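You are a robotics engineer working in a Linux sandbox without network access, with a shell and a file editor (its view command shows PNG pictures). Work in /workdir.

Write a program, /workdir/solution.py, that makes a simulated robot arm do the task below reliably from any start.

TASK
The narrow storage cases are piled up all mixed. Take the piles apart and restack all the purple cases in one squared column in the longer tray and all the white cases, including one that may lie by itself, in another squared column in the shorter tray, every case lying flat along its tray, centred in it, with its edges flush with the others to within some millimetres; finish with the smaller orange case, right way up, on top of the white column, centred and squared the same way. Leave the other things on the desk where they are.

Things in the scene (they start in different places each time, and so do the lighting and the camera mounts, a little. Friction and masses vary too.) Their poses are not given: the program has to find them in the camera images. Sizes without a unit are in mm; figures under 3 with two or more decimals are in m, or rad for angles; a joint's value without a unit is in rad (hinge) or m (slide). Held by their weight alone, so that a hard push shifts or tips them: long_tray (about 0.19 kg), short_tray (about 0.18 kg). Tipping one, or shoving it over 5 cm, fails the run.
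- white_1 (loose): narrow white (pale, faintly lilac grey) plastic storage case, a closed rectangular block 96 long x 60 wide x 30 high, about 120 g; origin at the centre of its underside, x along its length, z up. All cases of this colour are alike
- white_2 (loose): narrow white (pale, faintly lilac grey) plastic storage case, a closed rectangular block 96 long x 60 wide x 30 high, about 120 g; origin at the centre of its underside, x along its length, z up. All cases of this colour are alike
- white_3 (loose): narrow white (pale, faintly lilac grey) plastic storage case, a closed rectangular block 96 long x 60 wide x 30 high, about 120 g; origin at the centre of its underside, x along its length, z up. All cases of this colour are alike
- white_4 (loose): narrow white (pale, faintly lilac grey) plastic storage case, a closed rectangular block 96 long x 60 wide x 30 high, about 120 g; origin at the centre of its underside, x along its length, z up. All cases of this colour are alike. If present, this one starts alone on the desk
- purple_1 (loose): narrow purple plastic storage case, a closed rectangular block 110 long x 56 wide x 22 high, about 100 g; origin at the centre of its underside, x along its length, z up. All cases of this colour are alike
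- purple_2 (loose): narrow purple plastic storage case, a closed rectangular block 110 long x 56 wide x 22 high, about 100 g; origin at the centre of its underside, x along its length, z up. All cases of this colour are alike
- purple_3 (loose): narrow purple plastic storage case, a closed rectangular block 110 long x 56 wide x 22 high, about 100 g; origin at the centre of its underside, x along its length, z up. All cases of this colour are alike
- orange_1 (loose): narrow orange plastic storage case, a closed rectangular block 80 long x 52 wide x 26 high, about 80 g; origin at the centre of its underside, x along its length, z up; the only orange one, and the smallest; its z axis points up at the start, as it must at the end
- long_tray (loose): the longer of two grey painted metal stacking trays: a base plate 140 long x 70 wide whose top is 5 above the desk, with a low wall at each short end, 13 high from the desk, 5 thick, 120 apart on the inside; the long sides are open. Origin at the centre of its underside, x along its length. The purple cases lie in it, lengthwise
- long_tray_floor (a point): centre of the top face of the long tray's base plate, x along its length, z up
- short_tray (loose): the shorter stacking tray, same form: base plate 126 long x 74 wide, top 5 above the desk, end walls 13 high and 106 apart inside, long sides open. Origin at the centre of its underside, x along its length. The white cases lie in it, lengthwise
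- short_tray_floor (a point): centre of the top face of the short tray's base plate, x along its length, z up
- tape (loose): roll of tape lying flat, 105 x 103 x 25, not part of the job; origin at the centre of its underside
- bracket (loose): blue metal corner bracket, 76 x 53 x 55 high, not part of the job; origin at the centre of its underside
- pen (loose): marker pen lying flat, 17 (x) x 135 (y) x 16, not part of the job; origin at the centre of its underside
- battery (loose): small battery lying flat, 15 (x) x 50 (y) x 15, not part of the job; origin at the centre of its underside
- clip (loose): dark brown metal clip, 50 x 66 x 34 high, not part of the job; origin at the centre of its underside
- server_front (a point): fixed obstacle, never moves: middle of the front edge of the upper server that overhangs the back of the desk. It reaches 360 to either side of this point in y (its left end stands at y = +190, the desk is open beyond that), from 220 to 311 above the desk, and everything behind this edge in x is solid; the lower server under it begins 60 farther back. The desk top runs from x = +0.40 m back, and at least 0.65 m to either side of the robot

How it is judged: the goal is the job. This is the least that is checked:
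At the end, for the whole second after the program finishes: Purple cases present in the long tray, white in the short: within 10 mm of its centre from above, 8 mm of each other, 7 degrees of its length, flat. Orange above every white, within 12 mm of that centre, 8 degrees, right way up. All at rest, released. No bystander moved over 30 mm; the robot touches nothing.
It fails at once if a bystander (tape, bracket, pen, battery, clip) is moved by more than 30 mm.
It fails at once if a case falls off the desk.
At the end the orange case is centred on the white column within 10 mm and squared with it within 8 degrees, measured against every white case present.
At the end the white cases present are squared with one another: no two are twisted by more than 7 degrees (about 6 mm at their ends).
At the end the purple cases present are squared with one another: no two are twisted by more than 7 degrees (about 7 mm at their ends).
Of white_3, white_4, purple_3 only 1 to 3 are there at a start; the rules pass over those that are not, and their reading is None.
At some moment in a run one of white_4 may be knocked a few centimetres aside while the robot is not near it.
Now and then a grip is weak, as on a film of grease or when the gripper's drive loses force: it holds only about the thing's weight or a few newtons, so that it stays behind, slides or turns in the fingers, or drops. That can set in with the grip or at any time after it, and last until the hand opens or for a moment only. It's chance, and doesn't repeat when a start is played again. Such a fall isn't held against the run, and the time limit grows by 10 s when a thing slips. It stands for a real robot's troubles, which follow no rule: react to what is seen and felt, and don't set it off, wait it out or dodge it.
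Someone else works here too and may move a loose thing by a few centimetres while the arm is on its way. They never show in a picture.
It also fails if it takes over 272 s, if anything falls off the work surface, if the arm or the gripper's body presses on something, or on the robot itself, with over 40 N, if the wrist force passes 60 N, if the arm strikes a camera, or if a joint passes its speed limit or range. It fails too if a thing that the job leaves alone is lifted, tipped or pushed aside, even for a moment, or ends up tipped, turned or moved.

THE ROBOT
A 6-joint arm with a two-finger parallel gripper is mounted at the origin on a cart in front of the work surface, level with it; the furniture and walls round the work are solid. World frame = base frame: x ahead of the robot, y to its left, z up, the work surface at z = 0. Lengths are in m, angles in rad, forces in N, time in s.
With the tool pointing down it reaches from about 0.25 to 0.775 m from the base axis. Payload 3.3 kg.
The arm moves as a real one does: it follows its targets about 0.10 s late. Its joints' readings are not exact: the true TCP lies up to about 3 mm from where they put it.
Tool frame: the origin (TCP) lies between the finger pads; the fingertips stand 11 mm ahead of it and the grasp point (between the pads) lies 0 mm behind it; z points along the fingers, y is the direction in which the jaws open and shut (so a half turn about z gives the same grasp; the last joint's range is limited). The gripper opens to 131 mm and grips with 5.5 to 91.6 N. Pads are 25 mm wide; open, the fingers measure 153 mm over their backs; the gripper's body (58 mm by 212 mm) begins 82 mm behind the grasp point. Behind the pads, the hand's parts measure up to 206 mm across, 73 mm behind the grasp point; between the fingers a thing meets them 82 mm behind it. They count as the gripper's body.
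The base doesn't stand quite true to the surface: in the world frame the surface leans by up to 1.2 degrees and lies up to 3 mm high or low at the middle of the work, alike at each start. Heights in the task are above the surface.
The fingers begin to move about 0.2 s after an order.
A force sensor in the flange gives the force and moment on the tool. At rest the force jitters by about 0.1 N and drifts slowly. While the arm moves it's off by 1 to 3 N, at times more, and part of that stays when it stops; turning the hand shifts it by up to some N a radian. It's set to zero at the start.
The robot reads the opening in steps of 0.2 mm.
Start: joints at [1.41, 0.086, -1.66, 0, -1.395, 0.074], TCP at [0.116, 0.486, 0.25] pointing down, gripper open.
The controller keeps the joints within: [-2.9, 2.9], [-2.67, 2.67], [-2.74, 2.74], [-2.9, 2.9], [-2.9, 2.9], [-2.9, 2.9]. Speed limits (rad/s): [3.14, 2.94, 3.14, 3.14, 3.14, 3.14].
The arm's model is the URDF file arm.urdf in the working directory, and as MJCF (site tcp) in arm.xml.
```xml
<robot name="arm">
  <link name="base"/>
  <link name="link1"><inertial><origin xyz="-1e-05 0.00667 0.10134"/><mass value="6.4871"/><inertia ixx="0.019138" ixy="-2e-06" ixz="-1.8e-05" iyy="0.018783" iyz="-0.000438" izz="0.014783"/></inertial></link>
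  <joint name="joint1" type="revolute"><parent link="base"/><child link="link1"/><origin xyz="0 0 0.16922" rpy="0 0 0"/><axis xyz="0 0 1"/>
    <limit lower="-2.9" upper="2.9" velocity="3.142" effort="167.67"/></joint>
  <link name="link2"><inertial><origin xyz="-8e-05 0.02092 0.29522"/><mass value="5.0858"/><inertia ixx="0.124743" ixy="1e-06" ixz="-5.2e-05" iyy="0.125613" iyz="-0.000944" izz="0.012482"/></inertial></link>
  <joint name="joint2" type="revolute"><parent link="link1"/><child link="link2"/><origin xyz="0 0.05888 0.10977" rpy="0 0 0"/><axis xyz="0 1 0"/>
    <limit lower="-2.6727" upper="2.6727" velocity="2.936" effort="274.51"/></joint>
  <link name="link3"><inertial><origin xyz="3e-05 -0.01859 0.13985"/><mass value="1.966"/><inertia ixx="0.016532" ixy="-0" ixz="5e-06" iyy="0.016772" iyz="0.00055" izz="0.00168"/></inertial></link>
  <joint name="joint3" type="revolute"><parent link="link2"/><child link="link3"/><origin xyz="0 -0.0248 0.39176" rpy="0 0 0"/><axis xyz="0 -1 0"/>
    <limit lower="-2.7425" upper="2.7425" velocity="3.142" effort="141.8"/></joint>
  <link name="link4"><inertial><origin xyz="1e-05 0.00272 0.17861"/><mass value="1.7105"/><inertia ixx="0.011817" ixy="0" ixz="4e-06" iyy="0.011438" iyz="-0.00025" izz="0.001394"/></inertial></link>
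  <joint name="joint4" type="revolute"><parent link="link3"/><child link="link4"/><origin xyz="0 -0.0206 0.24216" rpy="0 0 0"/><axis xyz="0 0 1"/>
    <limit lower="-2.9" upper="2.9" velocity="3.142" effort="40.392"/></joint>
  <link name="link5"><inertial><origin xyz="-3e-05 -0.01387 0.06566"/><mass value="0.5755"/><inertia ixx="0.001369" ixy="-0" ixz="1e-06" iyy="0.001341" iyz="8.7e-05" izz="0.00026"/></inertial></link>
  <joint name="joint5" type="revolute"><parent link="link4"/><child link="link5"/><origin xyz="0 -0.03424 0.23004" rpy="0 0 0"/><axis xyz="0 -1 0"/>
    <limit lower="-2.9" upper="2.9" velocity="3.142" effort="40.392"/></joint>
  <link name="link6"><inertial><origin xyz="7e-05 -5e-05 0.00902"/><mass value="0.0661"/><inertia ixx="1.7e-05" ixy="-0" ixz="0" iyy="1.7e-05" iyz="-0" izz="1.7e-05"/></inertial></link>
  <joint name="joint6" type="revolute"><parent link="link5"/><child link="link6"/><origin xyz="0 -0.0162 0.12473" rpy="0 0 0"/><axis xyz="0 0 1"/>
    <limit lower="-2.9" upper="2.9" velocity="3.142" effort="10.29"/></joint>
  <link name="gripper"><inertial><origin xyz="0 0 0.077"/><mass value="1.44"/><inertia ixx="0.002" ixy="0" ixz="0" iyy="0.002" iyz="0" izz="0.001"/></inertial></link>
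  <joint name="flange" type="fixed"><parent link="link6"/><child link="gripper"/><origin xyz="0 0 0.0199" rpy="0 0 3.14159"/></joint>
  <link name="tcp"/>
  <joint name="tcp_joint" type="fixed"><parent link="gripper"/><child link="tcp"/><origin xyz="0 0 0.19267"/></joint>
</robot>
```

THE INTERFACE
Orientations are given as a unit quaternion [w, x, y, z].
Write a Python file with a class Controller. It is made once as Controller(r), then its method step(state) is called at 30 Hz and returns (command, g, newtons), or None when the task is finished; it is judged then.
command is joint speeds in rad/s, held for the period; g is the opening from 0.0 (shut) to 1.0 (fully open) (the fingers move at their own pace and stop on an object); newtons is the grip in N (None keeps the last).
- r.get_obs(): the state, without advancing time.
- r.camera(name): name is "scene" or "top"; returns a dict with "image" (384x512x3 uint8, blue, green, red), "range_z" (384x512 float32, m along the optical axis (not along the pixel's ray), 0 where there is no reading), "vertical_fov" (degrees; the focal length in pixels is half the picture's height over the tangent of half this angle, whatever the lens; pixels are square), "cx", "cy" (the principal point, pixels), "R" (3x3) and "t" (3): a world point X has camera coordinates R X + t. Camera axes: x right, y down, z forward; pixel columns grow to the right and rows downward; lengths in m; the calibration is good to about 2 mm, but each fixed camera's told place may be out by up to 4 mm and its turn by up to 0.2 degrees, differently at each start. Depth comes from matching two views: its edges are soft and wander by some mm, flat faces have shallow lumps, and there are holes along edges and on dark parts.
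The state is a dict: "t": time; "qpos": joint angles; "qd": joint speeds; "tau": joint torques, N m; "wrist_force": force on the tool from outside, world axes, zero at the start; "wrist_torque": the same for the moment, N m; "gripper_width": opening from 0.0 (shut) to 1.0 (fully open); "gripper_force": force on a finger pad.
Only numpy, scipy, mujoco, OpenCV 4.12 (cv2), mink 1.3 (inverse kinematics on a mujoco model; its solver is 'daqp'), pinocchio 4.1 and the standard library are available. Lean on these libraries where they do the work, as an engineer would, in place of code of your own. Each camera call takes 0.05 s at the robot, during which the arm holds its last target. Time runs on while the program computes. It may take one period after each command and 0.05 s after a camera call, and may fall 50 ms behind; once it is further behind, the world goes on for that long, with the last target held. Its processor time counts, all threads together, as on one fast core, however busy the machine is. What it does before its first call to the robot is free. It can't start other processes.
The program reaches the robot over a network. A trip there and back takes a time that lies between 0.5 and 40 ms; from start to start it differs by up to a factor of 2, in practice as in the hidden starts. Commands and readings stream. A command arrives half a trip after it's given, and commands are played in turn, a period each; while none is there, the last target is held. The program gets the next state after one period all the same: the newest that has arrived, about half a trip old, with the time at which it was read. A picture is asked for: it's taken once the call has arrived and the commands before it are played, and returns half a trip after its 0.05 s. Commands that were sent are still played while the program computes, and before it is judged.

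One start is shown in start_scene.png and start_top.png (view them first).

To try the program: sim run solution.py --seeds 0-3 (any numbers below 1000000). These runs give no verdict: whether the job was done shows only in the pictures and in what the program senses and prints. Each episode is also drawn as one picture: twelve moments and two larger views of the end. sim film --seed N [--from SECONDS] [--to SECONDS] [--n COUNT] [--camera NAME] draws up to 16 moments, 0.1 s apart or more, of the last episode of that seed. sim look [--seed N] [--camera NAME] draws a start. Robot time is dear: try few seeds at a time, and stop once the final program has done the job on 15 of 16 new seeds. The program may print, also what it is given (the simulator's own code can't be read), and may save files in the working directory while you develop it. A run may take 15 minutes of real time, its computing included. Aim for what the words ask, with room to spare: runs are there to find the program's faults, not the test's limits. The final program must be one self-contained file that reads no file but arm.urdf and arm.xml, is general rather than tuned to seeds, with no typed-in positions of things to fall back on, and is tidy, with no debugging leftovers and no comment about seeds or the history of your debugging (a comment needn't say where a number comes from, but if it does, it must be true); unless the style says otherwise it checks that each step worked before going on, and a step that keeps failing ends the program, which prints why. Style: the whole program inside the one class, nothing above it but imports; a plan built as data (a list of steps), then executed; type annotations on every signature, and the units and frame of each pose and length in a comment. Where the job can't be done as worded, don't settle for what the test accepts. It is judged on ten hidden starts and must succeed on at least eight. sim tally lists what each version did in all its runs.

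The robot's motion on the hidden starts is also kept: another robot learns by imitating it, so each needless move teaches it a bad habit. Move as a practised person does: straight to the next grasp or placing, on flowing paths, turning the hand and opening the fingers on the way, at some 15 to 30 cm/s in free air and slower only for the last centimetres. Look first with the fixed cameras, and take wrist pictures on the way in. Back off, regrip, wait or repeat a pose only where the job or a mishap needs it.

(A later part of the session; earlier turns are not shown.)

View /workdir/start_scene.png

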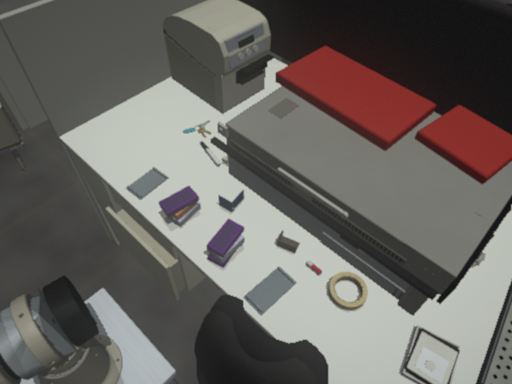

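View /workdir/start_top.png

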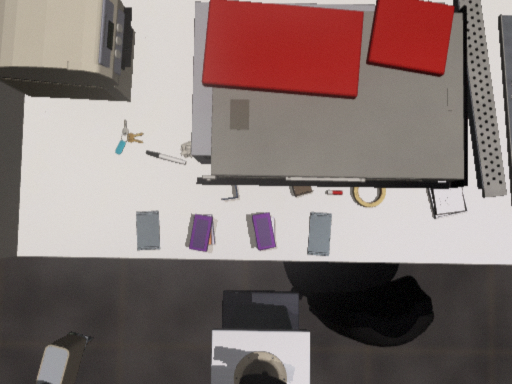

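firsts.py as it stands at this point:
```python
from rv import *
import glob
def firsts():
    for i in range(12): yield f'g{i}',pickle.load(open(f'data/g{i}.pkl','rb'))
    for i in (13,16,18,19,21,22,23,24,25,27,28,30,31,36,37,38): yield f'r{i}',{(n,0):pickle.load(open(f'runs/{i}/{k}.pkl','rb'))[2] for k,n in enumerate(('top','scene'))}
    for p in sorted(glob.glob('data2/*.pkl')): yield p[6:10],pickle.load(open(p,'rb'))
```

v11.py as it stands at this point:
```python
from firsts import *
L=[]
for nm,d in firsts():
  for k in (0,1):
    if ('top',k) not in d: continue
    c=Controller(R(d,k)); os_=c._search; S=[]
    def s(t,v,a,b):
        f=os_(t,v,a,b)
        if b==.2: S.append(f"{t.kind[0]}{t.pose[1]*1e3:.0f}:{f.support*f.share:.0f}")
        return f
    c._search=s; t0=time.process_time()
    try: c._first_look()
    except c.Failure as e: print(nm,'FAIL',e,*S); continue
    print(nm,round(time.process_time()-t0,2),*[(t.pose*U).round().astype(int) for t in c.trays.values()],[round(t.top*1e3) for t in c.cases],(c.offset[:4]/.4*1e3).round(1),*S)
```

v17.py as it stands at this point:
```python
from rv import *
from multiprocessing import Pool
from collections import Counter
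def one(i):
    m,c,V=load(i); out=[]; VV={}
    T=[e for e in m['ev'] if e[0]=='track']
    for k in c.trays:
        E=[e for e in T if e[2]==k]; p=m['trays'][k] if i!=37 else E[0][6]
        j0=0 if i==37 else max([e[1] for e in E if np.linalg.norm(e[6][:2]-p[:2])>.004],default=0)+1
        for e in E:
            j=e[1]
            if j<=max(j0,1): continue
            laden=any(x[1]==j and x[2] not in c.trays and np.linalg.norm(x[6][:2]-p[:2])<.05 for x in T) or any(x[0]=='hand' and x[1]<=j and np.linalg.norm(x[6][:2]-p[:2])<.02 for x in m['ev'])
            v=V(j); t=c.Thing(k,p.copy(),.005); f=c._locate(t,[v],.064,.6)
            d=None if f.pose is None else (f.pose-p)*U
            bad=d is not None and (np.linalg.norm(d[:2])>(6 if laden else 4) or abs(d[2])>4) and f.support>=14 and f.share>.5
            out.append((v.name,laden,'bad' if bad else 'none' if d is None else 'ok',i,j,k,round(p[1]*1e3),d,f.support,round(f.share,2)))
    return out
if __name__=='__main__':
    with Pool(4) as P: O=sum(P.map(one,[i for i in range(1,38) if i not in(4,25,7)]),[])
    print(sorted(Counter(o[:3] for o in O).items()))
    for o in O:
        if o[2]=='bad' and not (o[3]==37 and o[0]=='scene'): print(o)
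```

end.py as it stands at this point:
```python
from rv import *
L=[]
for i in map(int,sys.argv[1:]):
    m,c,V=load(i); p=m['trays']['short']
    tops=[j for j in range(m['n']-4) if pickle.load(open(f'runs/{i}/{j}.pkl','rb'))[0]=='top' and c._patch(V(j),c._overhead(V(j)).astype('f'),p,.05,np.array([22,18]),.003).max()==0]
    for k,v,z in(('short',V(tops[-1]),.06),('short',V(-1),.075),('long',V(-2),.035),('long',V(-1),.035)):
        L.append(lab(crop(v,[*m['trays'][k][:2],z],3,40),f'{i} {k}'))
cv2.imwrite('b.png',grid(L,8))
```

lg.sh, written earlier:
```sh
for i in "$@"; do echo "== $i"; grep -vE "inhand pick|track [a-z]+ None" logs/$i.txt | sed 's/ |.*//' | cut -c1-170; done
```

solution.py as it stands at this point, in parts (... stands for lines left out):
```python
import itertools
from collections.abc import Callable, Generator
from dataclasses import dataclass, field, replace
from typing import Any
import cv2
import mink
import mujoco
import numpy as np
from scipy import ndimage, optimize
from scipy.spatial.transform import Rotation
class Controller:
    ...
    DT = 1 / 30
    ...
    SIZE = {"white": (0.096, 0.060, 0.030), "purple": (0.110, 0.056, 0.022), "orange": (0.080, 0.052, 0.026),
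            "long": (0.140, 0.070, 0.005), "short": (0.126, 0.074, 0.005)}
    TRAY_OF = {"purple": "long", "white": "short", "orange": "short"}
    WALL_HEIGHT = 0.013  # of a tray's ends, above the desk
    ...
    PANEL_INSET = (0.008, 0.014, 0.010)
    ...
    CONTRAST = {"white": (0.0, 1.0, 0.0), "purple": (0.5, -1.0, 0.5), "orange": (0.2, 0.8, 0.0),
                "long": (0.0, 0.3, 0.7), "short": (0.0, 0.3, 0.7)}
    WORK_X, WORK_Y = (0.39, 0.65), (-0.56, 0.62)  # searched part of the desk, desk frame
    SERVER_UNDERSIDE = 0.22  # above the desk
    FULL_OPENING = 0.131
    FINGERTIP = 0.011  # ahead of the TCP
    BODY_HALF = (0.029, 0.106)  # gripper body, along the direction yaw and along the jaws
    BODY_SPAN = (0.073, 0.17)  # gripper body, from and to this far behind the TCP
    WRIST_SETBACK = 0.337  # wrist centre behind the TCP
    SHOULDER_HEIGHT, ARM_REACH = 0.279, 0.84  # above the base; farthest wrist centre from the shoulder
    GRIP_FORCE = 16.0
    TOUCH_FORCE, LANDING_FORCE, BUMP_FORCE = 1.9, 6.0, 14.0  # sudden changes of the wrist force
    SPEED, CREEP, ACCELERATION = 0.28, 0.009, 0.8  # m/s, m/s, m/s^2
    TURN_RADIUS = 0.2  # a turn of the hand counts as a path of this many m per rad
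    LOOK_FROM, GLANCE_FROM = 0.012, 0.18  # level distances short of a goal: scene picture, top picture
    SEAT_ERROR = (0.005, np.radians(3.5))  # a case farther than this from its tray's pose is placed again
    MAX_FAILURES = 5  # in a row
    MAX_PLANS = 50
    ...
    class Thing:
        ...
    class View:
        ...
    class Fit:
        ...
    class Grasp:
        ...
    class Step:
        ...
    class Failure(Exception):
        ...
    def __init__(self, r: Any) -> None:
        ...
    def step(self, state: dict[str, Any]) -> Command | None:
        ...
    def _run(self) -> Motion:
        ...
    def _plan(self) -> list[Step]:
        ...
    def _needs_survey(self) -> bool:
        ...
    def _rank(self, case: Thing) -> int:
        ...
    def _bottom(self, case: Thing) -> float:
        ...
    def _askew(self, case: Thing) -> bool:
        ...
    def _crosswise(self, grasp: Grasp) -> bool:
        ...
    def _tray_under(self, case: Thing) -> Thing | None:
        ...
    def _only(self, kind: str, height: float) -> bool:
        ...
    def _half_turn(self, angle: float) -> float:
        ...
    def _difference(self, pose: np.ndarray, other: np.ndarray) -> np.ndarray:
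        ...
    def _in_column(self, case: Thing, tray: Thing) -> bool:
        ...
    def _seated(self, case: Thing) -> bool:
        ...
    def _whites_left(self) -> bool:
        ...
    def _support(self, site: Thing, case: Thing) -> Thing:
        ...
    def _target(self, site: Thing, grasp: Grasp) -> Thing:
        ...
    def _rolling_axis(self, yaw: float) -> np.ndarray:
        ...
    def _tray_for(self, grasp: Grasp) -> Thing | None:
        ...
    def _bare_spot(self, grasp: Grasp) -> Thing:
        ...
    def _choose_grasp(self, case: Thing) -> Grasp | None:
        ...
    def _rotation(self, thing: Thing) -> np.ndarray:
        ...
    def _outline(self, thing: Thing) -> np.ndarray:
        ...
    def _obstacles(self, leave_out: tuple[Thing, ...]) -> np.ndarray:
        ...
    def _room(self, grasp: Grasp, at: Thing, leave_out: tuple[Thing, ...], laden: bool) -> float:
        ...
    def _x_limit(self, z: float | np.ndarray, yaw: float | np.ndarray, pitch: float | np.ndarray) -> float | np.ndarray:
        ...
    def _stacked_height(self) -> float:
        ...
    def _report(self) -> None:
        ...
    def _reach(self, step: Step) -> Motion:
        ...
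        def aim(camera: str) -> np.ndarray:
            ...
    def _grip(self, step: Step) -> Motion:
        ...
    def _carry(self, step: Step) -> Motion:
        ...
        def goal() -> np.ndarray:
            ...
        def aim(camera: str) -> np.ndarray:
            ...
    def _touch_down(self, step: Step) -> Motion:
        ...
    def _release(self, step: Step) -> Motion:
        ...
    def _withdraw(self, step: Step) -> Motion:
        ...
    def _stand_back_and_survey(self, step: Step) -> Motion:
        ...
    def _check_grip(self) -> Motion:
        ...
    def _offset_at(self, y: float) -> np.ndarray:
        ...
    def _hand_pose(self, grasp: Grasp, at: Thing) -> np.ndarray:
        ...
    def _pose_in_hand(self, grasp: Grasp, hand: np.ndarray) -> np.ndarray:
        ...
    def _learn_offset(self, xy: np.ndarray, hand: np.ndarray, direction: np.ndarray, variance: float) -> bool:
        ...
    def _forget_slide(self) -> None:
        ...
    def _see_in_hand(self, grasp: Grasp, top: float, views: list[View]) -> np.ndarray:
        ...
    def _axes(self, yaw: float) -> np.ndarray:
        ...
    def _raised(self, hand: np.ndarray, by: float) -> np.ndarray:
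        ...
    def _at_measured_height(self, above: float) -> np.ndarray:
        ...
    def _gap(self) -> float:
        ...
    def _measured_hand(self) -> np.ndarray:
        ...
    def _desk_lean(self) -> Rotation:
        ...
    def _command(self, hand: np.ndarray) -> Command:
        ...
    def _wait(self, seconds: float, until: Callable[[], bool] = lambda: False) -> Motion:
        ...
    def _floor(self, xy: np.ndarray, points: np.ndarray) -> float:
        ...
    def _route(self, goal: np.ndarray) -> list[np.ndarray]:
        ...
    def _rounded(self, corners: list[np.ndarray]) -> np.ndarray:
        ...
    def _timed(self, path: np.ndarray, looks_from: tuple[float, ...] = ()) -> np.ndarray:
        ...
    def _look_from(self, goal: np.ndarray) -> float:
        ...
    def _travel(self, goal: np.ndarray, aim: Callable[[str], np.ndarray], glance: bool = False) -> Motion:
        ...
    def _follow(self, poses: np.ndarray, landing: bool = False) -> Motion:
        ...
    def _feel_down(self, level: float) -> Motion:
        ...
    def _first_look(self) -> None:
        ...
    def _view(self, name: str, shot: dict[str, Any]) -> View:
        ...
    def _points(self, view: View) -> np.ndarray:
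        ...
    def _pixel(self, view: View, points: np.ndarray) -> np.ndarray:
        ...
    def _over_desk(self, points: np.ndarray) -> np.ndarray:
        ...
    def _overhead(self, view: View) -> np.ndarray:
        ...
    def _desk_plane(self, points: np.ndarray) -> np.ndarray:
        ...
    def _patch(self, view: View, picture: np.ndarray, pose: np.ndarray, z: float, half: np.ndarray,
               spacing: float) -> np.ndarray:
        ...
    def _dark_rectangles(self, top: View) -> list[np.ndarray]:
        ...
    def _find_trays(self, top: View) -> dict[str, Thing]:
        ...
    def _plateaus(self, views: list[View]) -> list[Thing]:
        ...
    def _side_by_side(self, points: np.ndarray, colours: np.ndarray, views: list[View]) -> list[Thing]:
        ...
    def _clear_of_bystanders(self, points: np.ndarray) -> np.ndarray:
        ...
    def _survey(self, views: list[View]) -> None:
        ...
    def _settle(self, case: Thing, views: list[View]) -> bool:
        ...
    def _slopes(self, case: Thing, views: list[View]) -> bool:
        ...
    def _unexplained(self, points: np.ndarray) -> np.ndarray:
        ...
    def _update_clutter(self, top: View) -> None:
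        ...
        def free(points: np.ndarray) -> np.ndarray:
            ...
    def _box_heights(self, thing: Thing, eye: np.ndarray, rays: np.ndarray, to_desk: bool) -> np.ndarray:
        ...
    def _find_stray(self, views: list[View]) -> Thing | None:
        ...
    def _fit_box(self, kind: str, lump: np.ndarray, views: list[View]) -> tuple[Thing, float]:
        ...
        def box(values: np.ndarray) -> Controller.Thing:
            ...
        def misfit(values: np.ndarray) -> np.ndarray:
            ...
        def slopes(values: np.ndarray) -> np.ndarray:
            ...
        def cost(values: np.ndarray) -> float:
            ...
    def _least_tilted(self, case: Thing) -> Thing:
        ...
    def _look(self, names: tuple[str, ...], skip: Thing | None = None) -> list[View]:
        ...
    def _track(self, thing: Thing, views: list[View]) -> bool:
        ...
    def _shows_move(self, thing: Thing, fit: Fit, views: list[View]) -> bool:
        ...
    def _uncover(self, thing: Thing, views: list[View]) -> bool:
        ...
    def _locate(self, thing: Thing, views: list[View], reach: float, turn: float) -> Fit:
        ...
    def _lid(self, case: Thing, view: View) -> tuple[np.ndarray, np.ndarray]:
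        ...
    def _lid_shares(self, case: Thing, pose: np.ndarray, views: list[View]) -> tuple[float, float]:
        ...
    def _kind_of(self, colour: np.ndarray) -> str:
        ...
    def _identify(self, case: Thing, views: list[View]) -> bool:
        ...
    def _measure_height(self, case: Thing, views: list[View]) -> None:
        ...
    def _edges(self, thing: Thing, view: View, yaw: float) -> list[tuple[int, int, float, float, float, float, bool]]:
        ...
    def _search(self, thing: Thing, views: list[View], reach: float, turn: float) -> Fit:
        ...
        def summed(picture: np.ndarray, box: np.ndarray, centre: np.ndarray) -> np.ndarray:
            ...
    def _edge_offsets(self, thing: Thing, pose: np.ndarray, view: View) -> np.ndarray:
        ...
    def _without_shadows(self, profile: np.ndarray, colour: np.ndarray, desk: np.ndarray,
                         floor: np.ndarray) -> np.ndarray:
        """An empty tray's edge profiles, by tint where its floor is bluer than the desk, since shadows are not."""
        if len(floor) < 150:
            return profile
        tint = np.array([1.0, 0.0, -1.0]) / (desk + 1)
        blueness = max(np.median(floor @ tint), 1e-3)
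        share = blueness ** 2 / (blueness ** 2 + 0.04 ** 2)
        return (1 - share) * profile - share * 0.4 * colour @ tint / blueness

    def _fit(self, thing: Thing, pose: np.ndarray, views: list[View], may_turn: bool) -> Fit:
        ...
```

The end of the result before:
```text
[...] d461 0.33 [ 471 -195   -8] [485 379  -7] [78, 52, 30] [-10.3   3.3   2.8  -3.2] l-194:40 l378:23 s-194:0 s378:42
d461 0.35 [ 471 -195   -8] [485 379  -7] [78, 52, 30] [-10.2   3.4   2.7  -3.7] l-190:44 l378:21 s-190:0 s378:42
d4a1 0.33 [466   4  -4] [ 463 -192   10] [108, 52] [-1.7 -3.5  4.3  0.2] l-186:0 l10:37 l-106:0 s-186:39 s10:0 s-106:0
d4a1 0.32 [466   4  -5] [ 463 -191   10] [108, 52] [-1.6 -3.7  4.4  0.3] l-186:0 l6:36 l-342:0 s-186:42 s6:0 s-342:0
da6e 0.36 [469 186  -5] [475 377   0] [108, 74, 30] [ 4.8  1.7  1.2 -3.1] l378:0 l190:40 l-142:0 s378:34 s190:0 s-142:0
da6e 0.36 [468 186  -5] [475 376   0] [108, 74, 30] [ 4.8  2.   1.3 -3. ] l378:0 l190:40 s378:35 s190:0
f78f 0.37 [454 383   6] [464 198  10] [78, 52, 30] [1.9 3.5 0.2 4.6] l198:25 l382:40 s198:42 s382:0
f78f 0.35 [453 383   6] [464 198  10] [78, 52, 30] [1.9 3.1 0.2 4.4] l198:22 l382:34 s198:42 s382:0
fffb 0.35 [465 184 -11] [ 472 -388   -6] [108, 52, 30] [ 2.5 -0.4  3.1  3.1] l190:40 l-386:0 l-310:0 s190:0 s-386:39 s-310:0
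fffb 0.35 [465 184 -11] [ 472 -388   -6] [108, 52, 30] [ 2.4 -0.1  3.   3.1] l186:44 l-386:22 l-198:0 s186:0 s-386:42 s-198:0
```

```bash
cd /workdir && cat > v18.py <<'E'
from firsts import *
D=dict(firsts()); L=[]
np.set_printoptions(linewidth=250)
for nm,k,y in(('1c0d',1,.194),('g10',1,-.38),('688b',0,0),('1510',0,-.375),('r25',0,-.375)):
    d=D[nm]; c=Controller(R(d,0)); c._first_look(); v=c._view('top',d['top',k]); t=c.trays['short']
    L.append(cv2.resize(draw(c,v,t),None,fx=1.6,fy=1.6)); T=c._edge_offsets(t,t.pose,v)
    fl=c._lid(t,v)[0]; print(nm,len(fl),np.median(fl,0))
    for a in(0,1):
        for s in(-1,1): print('  ',a,s,(T[(T[:,0]==a)&(T[:,1]==s),4]*1e3))
cv2.imwrite('b.png',grid(L,5))
E
python v18.py
```

View /workdir/b.png

```text
1c0d 229 [100.  98.  97.]
   0 -1 [-0.  -0.3 -0.9 -1.1 -1.6  0.   0.1 -0.2]
   0 1 [-3.  -5.  -3.5 -3.3 -3.1 -5.  -5.  -3. ]
   1 -1 [ 0.1 -2.1 -1.6 -1.2 -0.7 -0.4  0.2 -2.3 -1.7 -1.2 -0.7 -0.6  0.6]
   1 1 [ 0.3  0.1 -0.5 -0.8 -1.3  0.4  0.6  0.4 -0.3 -0.6 -1.   1.   0.6]
g10 231 [106. 103.  95.]
   0 -1 [-1.1 -2.8 -3.7 -4.4 -3.1 -3.5 -2.7 -0.5]
   0 1 [-2.9 -2.9 -0.6 -1.  -0.6 -0.2 -1.  -0.2]
   1 -1 [-0.2  0.1 -2.1 -1.7 -1.7 -1.5 -1.1 -1.  -0.6 -0.3 -0.1  0.4 -2.1]
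   1 1 [-0.3 -0.7 -1.2 -1.4 -1.1 -1.6 -1.9  0.5  0.1  0.1 -0.2 -0.4 -0.6]
688b 227 [130. 122. 115.]
   0 -1 [-0.1 -1.2 -1.  -0.  -1.3 -0.8 -0.5 -0.9]
   0 1 [-4.5 -3.   0.2 -3.  -5.  -0.  -4.6 -2.6]
   1 -1 [ 0.3 -0.8 -1.2 -0.1 -0.9 -0.6 -0.2 -0.9  0.7 -0.8 -1.   0.6 -0.9]
   1 1 [-1.  -0.5  0.7 -1.  -0.2 -0.  -0.9 -0.1 -1.3 -0.6  0.3 -1.2 -0.4]
1510 173 [103.  97.  91.]
   0 -1 [-1.5 -0.5 -1.9 -0.8 -2.1 -1.2 -1.8 -1. ]
   0 1 [-1.7  0.1 -5.  -2.6 -1.2 -2.6 -1.9 -2. ]
   1 -1 [-1.1 -0.7 -1.4 -0.6 -1.8 -0.1 -1.8  0.  -1.   0.1 -0.5 -1.7 -0.4]
   1 1 [-0.1 -1.  -0.2 -1.3 -0.4 -1.4 -0.7 -1.7 -0.7 -0.4 -1.  -0.2 -1.3]
r25 230 [110. 107. 108.]
   0 -1 [ 0.6 -1.   0.1 -1.7 -1.2 -1.5 -1.1 -0.9]
   0 1 [-1.7 -5.  -2.1 -2.6  0.8 -3.1 -2.5 -0. ]
   1 -1 [-2.2 -1.7  0.5  0.2 -0.3 -0.5 -0.6 -0.6 -0.6 -0.8 -1.2 -1.   0.4]
   1 1 [ 0.3 -2.  -0.9 -1.3 -1.2 -1.1 -1.  -0.8 -0.5 -0.8 -1.1 -2.3  0.3]
```

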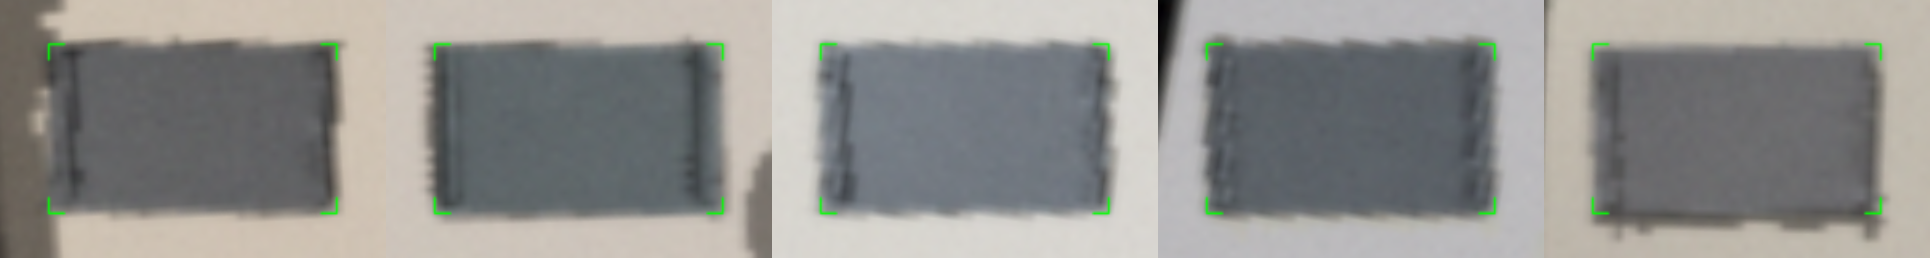

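```bash
cd /workdir && cat > v19.py <<'E'
from firsts import *
from multiprocessing import Pool
D=list(firsts())
def mk(mode):
    def f(self,profile,colour,desk,floor):
        if len(floor)<150 or mode=='none': return profile
        tint=np.array([1.,0,-1.])/(desk+1); blueness=max(np.median(floor@tint),1e-3); share=blueness**2/(blueness**2+mode[1]**2)
        b=colour@tint/blueness
        rel=colour.sum(-1)/np.median(floor.sum(-1))
        if mode[0]=='norm': b=b/rel
        if mode[0]=='dark': b=b/np.minimum(rel,1)
        if mode[0]=='dark2': b=b/np.minimum(rel,1)**1.5
        if mode[0]!='lin': b=np.minimum(b,1.1)
        return (1-share)*profile-share*.4*b
    return f
def one(mode):
    out=[]
    for nm,d in D:
        Controller._without_shadows=orig; c=Controller(R(d,0)); c._first_look(); Controller._without_shadows=mk(mode)
        for k in (0,1):
            if ('top',k) not in d: continue
            v=c._view('top',d['top',k]); s={}
            for kind in c.trays:
                for t in c.trays.values():
                    f=c._search(c.Thing(kind,t.pose,.005),[v],.016,.2); s[kind,t.kind]=f.support*f.share
            out.append((min(s['long','long'],s['short','short']),s['long','long']+s['short','short']-s['long','short']-s['short','long']))
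    o=np.array(out); return mode,np.sort(o[:,0])[:8],o[:,0].mean(),np.sort(o[:,1])[:8]
orig=Controller._without_shadows
if __name__=='__main__':
    with Pool(4) as P:
        for r in P.map(one,['none',('lin',.04),('lin',.07),('norm',.04),('dark',.04),('dark2',.04),('dark',.06),('norm',.06)]): print(*r)
E
python v19.py
```

```text
none [0. 0. 0. 0. 0. 0. 0. 0.] 31.99828239013418 [ 0.   0.  18.6 21.9 23.5 23.5 25.1 26.4]
('lin', 0.04) [ 0.   0.  22.5 22.5 28.5 28.5 28.5 28.5] 36.51391765285996 [14.3 36.8 40.1 40.7 42.4 42.8 44.  44.3]
('lin', 0.07) [24.5 25.6 31.7 31.7 33.6 33.6 33.8 33.8] 39.898717948717945 [51.1 52.2 54.4 55.8 56.8 57.2 58.8 59.4]
('norm', 0.04) [0. 0. 0. 0. 0. 0. 0. 0.] 26.019310670632787 [-30.3 -27.2   0.    0.    0.    0.    0.    0. ]
('dark', 0.04) [ 0.   0.   0.   0.   0.   0.  22.5 25.1] 32.155800009285585 [-25.7 -24.    8.5  14.7  22.   25.1  25.4  27. ]
('dark2', 0.04) [0. 0. 0. 0. 0. 0. 0. 0.] 29.55899985431235 [-27.5 -19.7   0.    4.6  10.6  22.5  22.5  23.6]
('dark', 0.06) [ 0.  25.1 25.4 28.  28.5 28.8 31.7 31.7] 37.57336030689396 [14.3 31.2 34.4 36.1 39.3 47.1 48.3 49.1]
('norm', 0.06) [ 0.   0.   0.   0.   0.   0.  23.8 25.1] 34.45188770897906 [-2.2  0.2 22.5 25.4 30.1 30.4 32.9 38.4]
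```

```bash
cd /workdir && sed -i "s/\['none',.*\]): print/[('lin',.06),('lin',.08),('lin',.095),('lin',.12)]): print/" v19.py && python v19.py
```

```text
('lin', 0.06) [22.5 28.5 31.7 32.2 32.4 32.4 32.5 32.5] 39.23113964027426 [43.2 43.7 48.4 50.5 51.1 53.6 53.8 54.1]
('lin', 0.08) [ 0.   0.  19.7 30.9 31.7 32.2 32.2 32.2] 38.716805350098625 [25.6 41.6 50.7 51.1 57.4 58.7 59.1 59.4]
('lin', 0.095) [ 0.   0.   0.   0.  27.7 28.4 29.9 29.9] 37.47130001408847 [19.7 32.5 41.6 44.  51.1 52.1 52.1 54.5]
('lin', 0.12) [ 0.   0.   0.   0.  20.9 22.7 24.5 25.1] 36.81189419554804 [19.7 32.5 39.2 39.2 42.5 46.  46.6 48.3]
```

```bash
cd /workdir && sed -i 's/(blueness \*\* 2 + 0.04 \*\* 2)/(blueness ** 2 + 0.068 ** 2)/' solution.py && grep -n "0.068 \*\*" solution.py && python v11.py | grep -c FAIL; python v17.py; sim run dev.py --seeds 106,111,110,26
```

```text
1348:        share = blueness ** 2 / (blueness ** 2 + 0.068 ** 2)
0
[(('scene', False, 'none'), 73), (('scene', False, 'ok'), 404), (('scene', True, 'bad'), 15), (('scene', True, 'none'), 478), (('scene', True, 'ok'), 1441), (('top', False, 'none'), 1), (('top', False, 'ok'), 215), (('top', True, 'none'), 253), (('top', True, 'ok'), 915)]
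seed 106: ran (74.21 s, 0.3 s of it while the program computed)
  peaks (forces smoothed over 0.04 s; joint_speed as a share of its limit): {'wrist_N': 20.28, 'joint_speed': 0.33}; upsets: ['white_4 knocked at 50.7 s']
  printed:
    run 41
    14.4 s: the white case slipped and stayed behind
    53.8 s: the orange case slipped and stayed behind
    Column with purple on top: 71 mm high, 0.3 mm and 0.1 degrees off its tray
    Column with orange on top: 151 mm high, 1.6 mm and 0.5 degrees off its tray
seed 111: ran (72.82 s, 0.33 s of it while the program computed)
  peaks (forces smoothed over 0.04 s; joint_speed as a share of its limit): {'wrist_N': 22.58, 'joint_speed': 0.31}; upsets: ['white_4 knocked at 23.6 s']
  printed:
    run 39
    23.8 s: the purple case slipped and stayed behind
    Column with purple on top: 71 mm high, 1.7 mm and 0.7 degrees off its tray
    Column with orange on top: 121 mm high, 0.4 mm and 0.1 degrees off its tray
seed 110: ran (64.27 s, 0.34 s of it while the program computed)
  peaks (forces smoothed over 0.04 s; joint_speed as a share of its limit): {'wrist_N': 23.51, 'joint_speed': 0.27}; upsets: ['white_4 knocked at 39.6 s']
  printed:
    run 40
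    42.3 s: the orange case fell out of the hand
    Column with purple on top: 71 mm high, 0.5 mm and 0.8 degrees off its tray
    Column with orange on top: 151 mm high, 1.9 mm and 0.1 degrees off its tray
seed 26: ran (52.78 s, 0.28 s of it while the program computed)
  peaks (forces smoothed over 0.04 s; joint_speed as a share of its limit): {'wrist_N': 22.35, 'joint_speed': 0.25}
  printed:
    run 42
    Column with purple on top: 49 mm high, 3.4 mm and 0.2 degrees off its tray
    Column with orange on top: 121 mm high, 1.7 mm and 0.4 degrees off its tray
seed 26 drawn, picture: /workdir/pics/film_102_26.png
seed 106 drawn, picture: /workdir/pics/film_102_106.png
seed 110 drawn, picture: /workdir/pics/film_102_110.png
seed 111 drawn, picture: /workdir/pics/film_102_111.png
4 run
```

```bash
cd /workdir && sh lg.sh 39 40 41 42 | grep -vE "PLAN \['_reach'\].*-> (short|long)" ; python end.py 39 40 41 42
```

View /workdir/b.png

```text
== 39
  7.24 [6]   inhand PLACE [0.4, -1.3, 0.0] off [0.7, 0.4, 0.8, 3.4, -0.4]  dz 0.0 F [-5.6, -1.8, 23.5]
 13.69 [12]   inhand PLACE [0.0, 0.0, 0.0] off [0.7, 0.4, 0.8, 3.3, 0.4] NOFIT dz -0.4 F [-2.3, -0.7, 13.6]
 20.02 [19]   inhand PLACE [0.0, -0.2, 0.0] off [0.9, 0.5, 0.9, 3.4, 0.5]  dz -0.1 F [-3.4, -1.7, 18.1]
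 23.84 [24]   track scene purple [0.1, -1.6, -0.4] purple[474.4, 181.5, 12.9]@22 
 23.98 [25]   track scene white [7.3, 6.5, -0.5] white[470.5, 0.2, -9.7]@65 
 29.29 [29]   inhand PLACE [0.0, 0.0, 0.0] off [0.9, 0.5, 1.0, 3.5, 0.5] NOFIT dz -0.3 F [-2.0, -1.2, 13.7]
 29.63 [30] PLAN ['_reach'] white[470.7, 0.2, -9.7]@65 -> None[465.0, 165.0, -9.9]@0 g [-0.0, 0.0, 0.0, 92.0]
 39.10 [40]   inhand PLACE [0.0, 0.1, 0.0] off [0.9, 0.5, 0.9, 3.5, 0.5]  dz -0.0 F [-6.0, -1.5, 23.3]
 44.06 [47]   inhand PLACE [-0.0, -0.0, 0.0] off [0.9, 0.4, 0.9, 3.4, 0.5]  dz -0.1 F [-5.1, -1.7, 21.0]
 51.72 [53]   inhand PLACE [0.4, 0.3, 0.0] off [1.0, 0.8, 0.9, 4.1, -0.0]  dz -0.5 F [-2.9, -0.7, 13.0]
 52.06 [54] PLAN ['_reach'] orange[463.3, 373.9, 14.1]@56 -> None[465.0, 215.0, -9.9]@0 g [-0.0, 0.0, 0.0, 84.0]
 64.29 [65]   inhand PLACE [-0.1, 0.0, 0.0] off [1.0, 0.7, 0.9, 4.0, 0.6]  dz -0.2 F [-4.3, -1.9, 17.5]
 69.82 [71]   inhand PLACE [-0.1, -0.0, 0.0] off [1.1, 0.6, 0.9, 4.1, 0.3]  dz -0.1 F [-4.7, -2.2, 17.4]
 70.16 [72] PLAN []
 71.22 [74] PLAN []
== 40
  8.25 [6]   inhand PLACE [0.0, 0.0, 0.0] off [-3.0, -0.8, -1.4, -1.8, 0.5] NOFIT dz -0.5 F [-7.9, 1.4, 15.5]
 13.50 [13]   inhand PLACE [0.6, 0.3, 0.0] off [-3.0, 0.8, -1.7, 0.0, 0.4]  dz -0.3 F [-8.5, 0.8, 13.9]
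 19.01 [19]   inhand PLACE [-0.3, -0.3, 0.0] off [-3.1, 1.3, -1.5, 0.6, 0.8]  dz 0.4 F [-8.8, -3.8, 19.7]
 24.02 [25]   inhand PLACE [0.0, -0.2, 0.0] off [-2.3, 1.8, -1.6, 0.1, -0.2]  dz -0.4 F [-9.6, -1.5, 19.8]
 30.94 [32]   inhand PLACE [-0.5, 0.0, 0.0] off [-2.2, 1.3, -1.6, -0.1, 0.9]  dz 2.2 F [-8.6, 0.2, 8.8]
 37.96 [38]   inhand PLACE [-0.1, -0.1, 0.0] off [-1.9, 1.3, -1.4, 0.6, 0.3]  dz -0.4 F [-10.4, 0.3, 18.0]
 38.29 [39] PLAN ['_reach'] orange[462.8, -189.0, 1.2]@56 -> None[465.0, -40.0, -2.4]@0 g [0.0, 0.0, 0.0, 84.0]
 42.33 [43] PLAN ['_stand_back_and_survey']
 44.63 [45] PLAN ['_reach'] orange[459.5, -175.7, 1.5]@56 -> None[465.0, -25.0, -2.4]@0 g [-0.0, 0.0, 0.0, 84.0]
 54.66 [55]   inhand PLACE [0.3, -0.0, 0.0] off [-1.8, 1.4, -1.5, 0.8, 0.3]  dz -0.2 F [-8.0, 1.2, 12.1]
 61.27 [61]   inhand PLACE [0.1, -0.0, 0.0] off [-1.9, 1.5, -1.5, 0.7, 0.5]  dz -0.5 F [-9.3, 0.9, 10.8]
 61.62 [62] PLAN []
 62.68 [64] PLAN []
== 41
  9.74 [6]   inhand PLACE [-1.4, -0.2, 0.0] off [-1.3, 3.6, -2.7, -0.3, 1.0]  dz -0.8 F [2.6, -3.5, 14.2]
 14.40 [11]   track scene white [1.7, 15.4, 1.1] white[468.6, 12.3, -26.0]@108 
 19.43 [17]   inhand PLACE [0.3, -0.2, 0.0] off [-0.7, 3.2, -2.4, 0.1, 0.3]  dz -0.5 F [2.6, -3.3, 13.0]
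 25.23 [23]   inhand PLACE [0.0, -0.1, 0.0] off [-0.7, 3.2, -2.4, 0.2, 0.5]  dz -0.3 F [0.9, -2.5, 21.2]
 32.91 [29]   inhand PLACE [-0.3, -0.0, 0.0] off [-0.4, 3.6, -2.5, 1.1, 0.4]  dz -0.9 F [0.9, -3.5, 16.6]
 41.48 [36]   inhand PLACE [-0.1, 0.1, 0.0] off [-0.3, 3.8, -2.6, 1.1, 0.4]  dz -1.1 F [1.7, -3.2, 12.1]
 50.08 [42]   inhand PLACE [0.0, -0.1, 0.0] off [-0.2, 3.8, -2.6, 1.2, 0.4]  dz -0.8 F [1.7, -4.6, 15.3]
 50.44 [43] PLAN ['_reach'] orange[464.0, -7.3, -13.8]@56 -> None[480.1, -165.0, 4.3]@0 g [-0.0, 0.0, 0.0, 84.0]
 53.84 [47]   track scene orange [-2.6, -11.3, 0.7] orange[461.5, -18.6, -13.1]@56 
 53.84 [47] PLAN ['_reach'] orange[461.5, -18.6, -13.1]@56 -> None[480.1, -175.0, 4.3]@0 g [0.0, 0.0, 0.0, 84.0]
 63.48 [57]   inhand PLACE [0.2, 0.1, 0.0] off [-0.1, 3.7, -2.6, 1.1, 0.3]  dz -0.4 F [2.6, -3.7, 11.0]
 71.18 [63]   inhand PLACE [0.3, 0.2, 0.0] off [0.1, 3.5, -2.7, 0.9, 0.0]  dz -0.8 F [3.2, -3.5, 10.4]
 71.54 [64] PLAN []
 72.61 [66] PLAN []
== 42
  7.99 [6]   inhand PLACE [2.2, 6.0, 0.0] off [0.7, 1.8, -5.6, 4.7, -1.6]  dz 0.4 F [-0.8, 3.7, 13.7]
  9.17 [7]   inhand PLACE [0.1, 0.2, 0.0] off [0.7, 1.9, -5.7, 4.7, -1.7]  dz 0.3 F [-2.1, 2.2, 20.6]
 15.62 [14]   inhand PLACE [0.2, 0.2, 0.0] off [0.7, 2.2, -5.8, 5.1, 0.2]  dz 0.2 F [-2.2, 4.1, 17.1]
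 22.76 [20]   inhand PLACE [0.0, 0.0, 0.0] off [1.2, 2.4, -5.3, 6.8, -0.0] NOFIT dz 0.4 F [-0.9, 1.9, 12.4]
 27.38 [23]   track top purple [-1.4, -2.2, 0.2] purple[462.6, -373.4, -5.3]@27 
 32.28 [26]   inhand PLACE [0.0, 0.0, 0.0] off [1.5, 2.7, -5.1, 8.4, 0.1] NOFIT dz 0.6 F [-0.2, 2.9, 12.4]
 32.64 [27] PLAN ['_reach'] orange[476.9, 191.7, -0.1]@56 -> None[468.7, -15.0, 9.3]@0 g [-0.0, 0.0, 0.0, 84.0]
 35.98 [29]   track top purple [-1.7, -0.7, 0.2] purple[463.1, -374.4, -5.3]@49 
 44.42 [38]   inhand PLACE [0.3, -0.0, 0.0] off [1.7, 3.0, -5.2, 7.7, 0.0]  dz 0.3 F [-1.0, 3.4, 13.9]
 49.75 [44]   inhand PLACE [0.2, -0.0, 0.0] off [1.7, 3.1, -5.2, 7.6, 0.0]  dz 0.2 F [-2.5, 1.1, 15.3]
 50.11 [45] PLAN []
 51.17 [47] PLAN []
```

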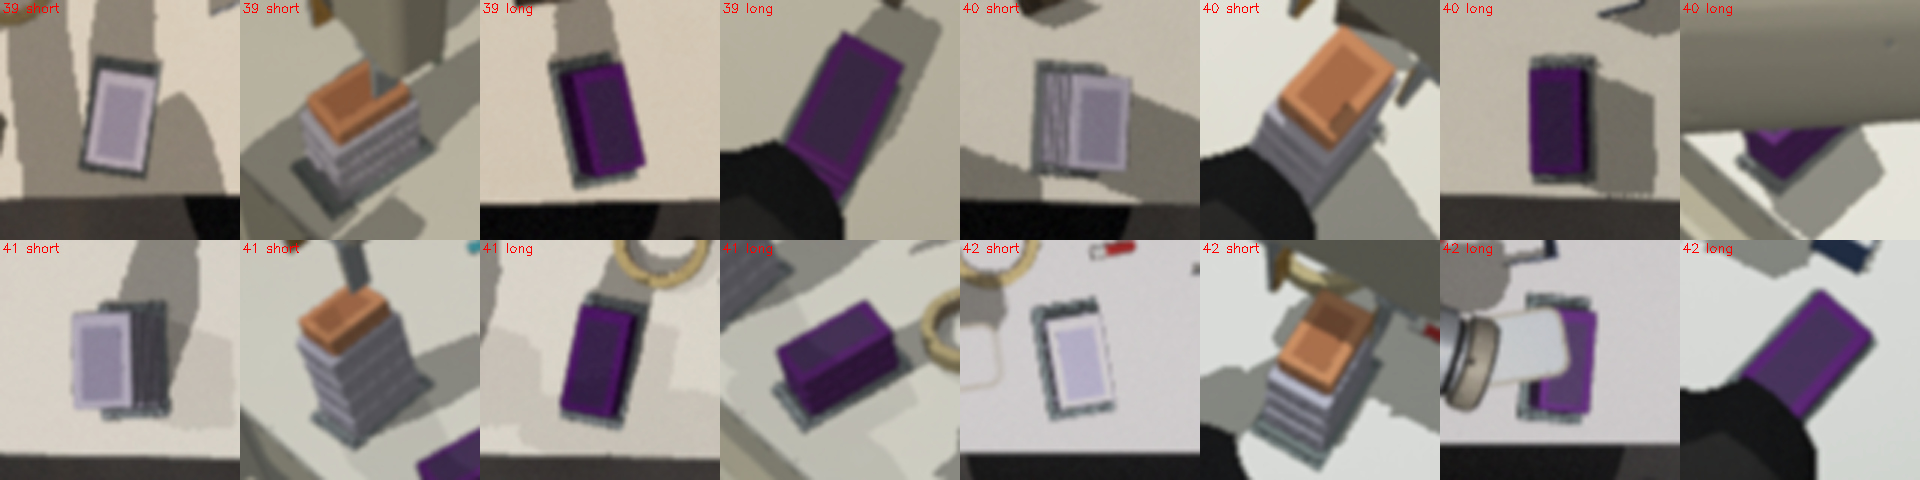

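```bash
cd /workdir && python - <<'E'
import ast,re
s=open('solution.py').read(); t=ast.parse(s)
print([type(n).__name__ for n in t.body])
for n in ast.walk(t):
    if isinstance(n,ast.FunctionDef):
        if n.returns is None or any(a.annotation is None and a.arg!='self' for a in n.args.args): print('ann',n.name)
        if len(re.findall(r'\b'+n.name+r'\b',s))<2: print('unused',n.name)
for w in set(re.findall(r'\b[A-Z_]{4,}\b',s)):
    if len(re.findall(r'\b'+w+r'\b',s))<2: print('const',w)
print(max(map(len,s.split('\n'))),len(s.split('\n')), re.findall(r'(?i)seed|debug|todo',s))
E
md5sum solution.py; sim run solution.py --seeds 300-303;  sim run solution.py --seeds 304-307
```

```text
['Import', 'ImportFrom', 'ImportFrom', 'ImportFrom', 'Import', 'Import', 'Import', 'Import', 'ImportFrom', 'ImportFrom', 'ClassDef']
unused __init__
const INTER_NEAREST
const BORDER_REPLICATE
const MORPH_ELLIPSE
const WARP_INVERSE_MAP
120 1381 []
bcba8a7a314d23aa508103d0458e57f9  solution.py
seed 300: ran (59.23 s, 0.31 s of it while the program computed)
  peaks (forces smoothed over 0.04 s; joint_speed as a share of its limit): {'wrist_N': 24.35, 'joint_speed': 0.25}; upsets: ['short_tray was moved 15 mm at 2.9 s']
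  printed:
    Column with purple on top: 71 mm high, 1.2 mm and 0.0 degrees off its tray
    Column with orange on top: 121 mm high, 1.2 mm and 0.1 degrees off its tray
seed 301: ran (59.48 s, 0.3 s of it while the program computed)
  peaks (forces smoothed over 0.04 s; joint_speed as a share of its limit): {'wrist_N': 22.94, 'joint_speed': 0.29}; upsets: ['short_tray was moved 23 mm at 1.9 s']
  printed:
    Column with purple on top: 71 mm high, 1.5 mm and 0.0 degrees off its tray
    Column with orange on top: 121 mm high, 1.4 mm and 0.1 degrees off its tray
seed 302: ran (65.88 s, 0.88 s of it while the program computed)
  peaks (forces smoothed over 0.04 s; joint_speed as a share of its limit): {'wrist_N': 22.35, 'joint_speed': 0.27}; upsets: ['short_tray was moved 35 mm at 2.9 s']
  printed:
    50.6 s: no remaining case can be seen, gripped and placed
    59.5 s: no remaining case can be seen, gripped and placed
    63.1 s: no remaining case can be seen, gripped and placed
    63.5 s: no remaining case can be seen, gripped and placed
    63.9 s: no remaining case can be seen, gripped and placed
    64.3 s: no remaining case can be seen, gripped and placed
    Stopped after 5 failures in a row: no remaining case can be seen, gripped and placed
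seed 303: ran (53.62 s, 0.27 s of it while the program computed)
  peaks (forces smoothed over 0.04 s; joint_speed as a share of its limit): {'wrist_N': 22.17, 'joint_speed': 0.27}
  printed:
    6.0 s: the white case slipped and stayed behind
    46.3 s: the orange case slipped and stayed behind
    Column with purple on top: 49 mm high, 1.1 mm and 0.4 degrees off its tray
    Column with orange on top: 121 mm high, 1.0 mm and 0.4 degrees off its tray
seed 300 drawn, picture: /workdir/pics/film_106_300.png
seed 301 drawn, picture: /workdir/pics/film_106_301.png
seed 302 drawn, picture: /workdir/pics/film_106_302.png
seed 303 drawn, picture: /workdir/pics/film_106_303.png
4 run
seed 304: ran (57.4 s, 0.33 s of it while the program computed)
  peaks (forces smoothed over 0.04 s; joint_speed as a share of its limit): {'wrist_N': 22.44, 'joint_speed': 0.27}
  printed:
    33.0 s: the orange case fell out of the hand
    Column with purple on top: 49 mm high, 0.9 mm and 0.4 degrees off its tray
    Column with orange on top: 121 mm high, 3.8 mm and 0.0 degrees off its tray
seed 305: ran (83.09 s, 0.29 s of it while the program computed)
  peaks (forces smoothed over 0.04 s; joint_speed as a share of its limit): {'wrist_N': 25.81, 'joint_speed': 0.2}; upsets: ['short_tray was moved 32 mm at 1.5 s', 'white_4 knocked at 18.4 s']
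  printed:
    49.9 s: the purple case slipped and stayed behind
    Column with purple on top: 71 mm high, 0.6 mm and 0.2 degrees off its tray
    Column with orange on top: 151 mm high, 0.7 mm and 0.3 degrees off its tray
seed 306: ran (44.49 s, 0.25 s of it while the program computed)
  peaks (forces smoothed over 0.04 s; joint_speed as a share of its limit): {'wrist_N': 23.16, 'joint_speed': 0.21}; upsets: ['short_tray was moved 31 mm at 5.5 s']
  printed:
    Column with purple on top: 49 mm high, 1.5 mm and 0.3 degrees off its tray
    Column with orange on top: 121 mm high, 2.9 mm and 0.1 degrees off its tray
seed 307: ran (61.59 s, 0.25 s of it while the program computed)
  peaks (forces smoothed over 0.04 s; joint_speed as a share of its limit): {'wrist_N': 51.32, 'joint_speed': 0.27}
  printed:
    Column with purple on top: 71 mm high, 3.4 mm and 0.0 degrees off its tray
    Column with orange on top: 121 mm high, 2.7 mm and 0.6 degrees off its tray
seed 304 drawn, picture: /workdir/pics/film_110_304.png
seed 305 drawn, picture: /workdir/pics/film_110_305.png
seed 306 drawn, picture: /workdir/pics/film_110_306.png
seed 307 drawn, picture: /workdir/pics/film_110_307.png
4 run
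```

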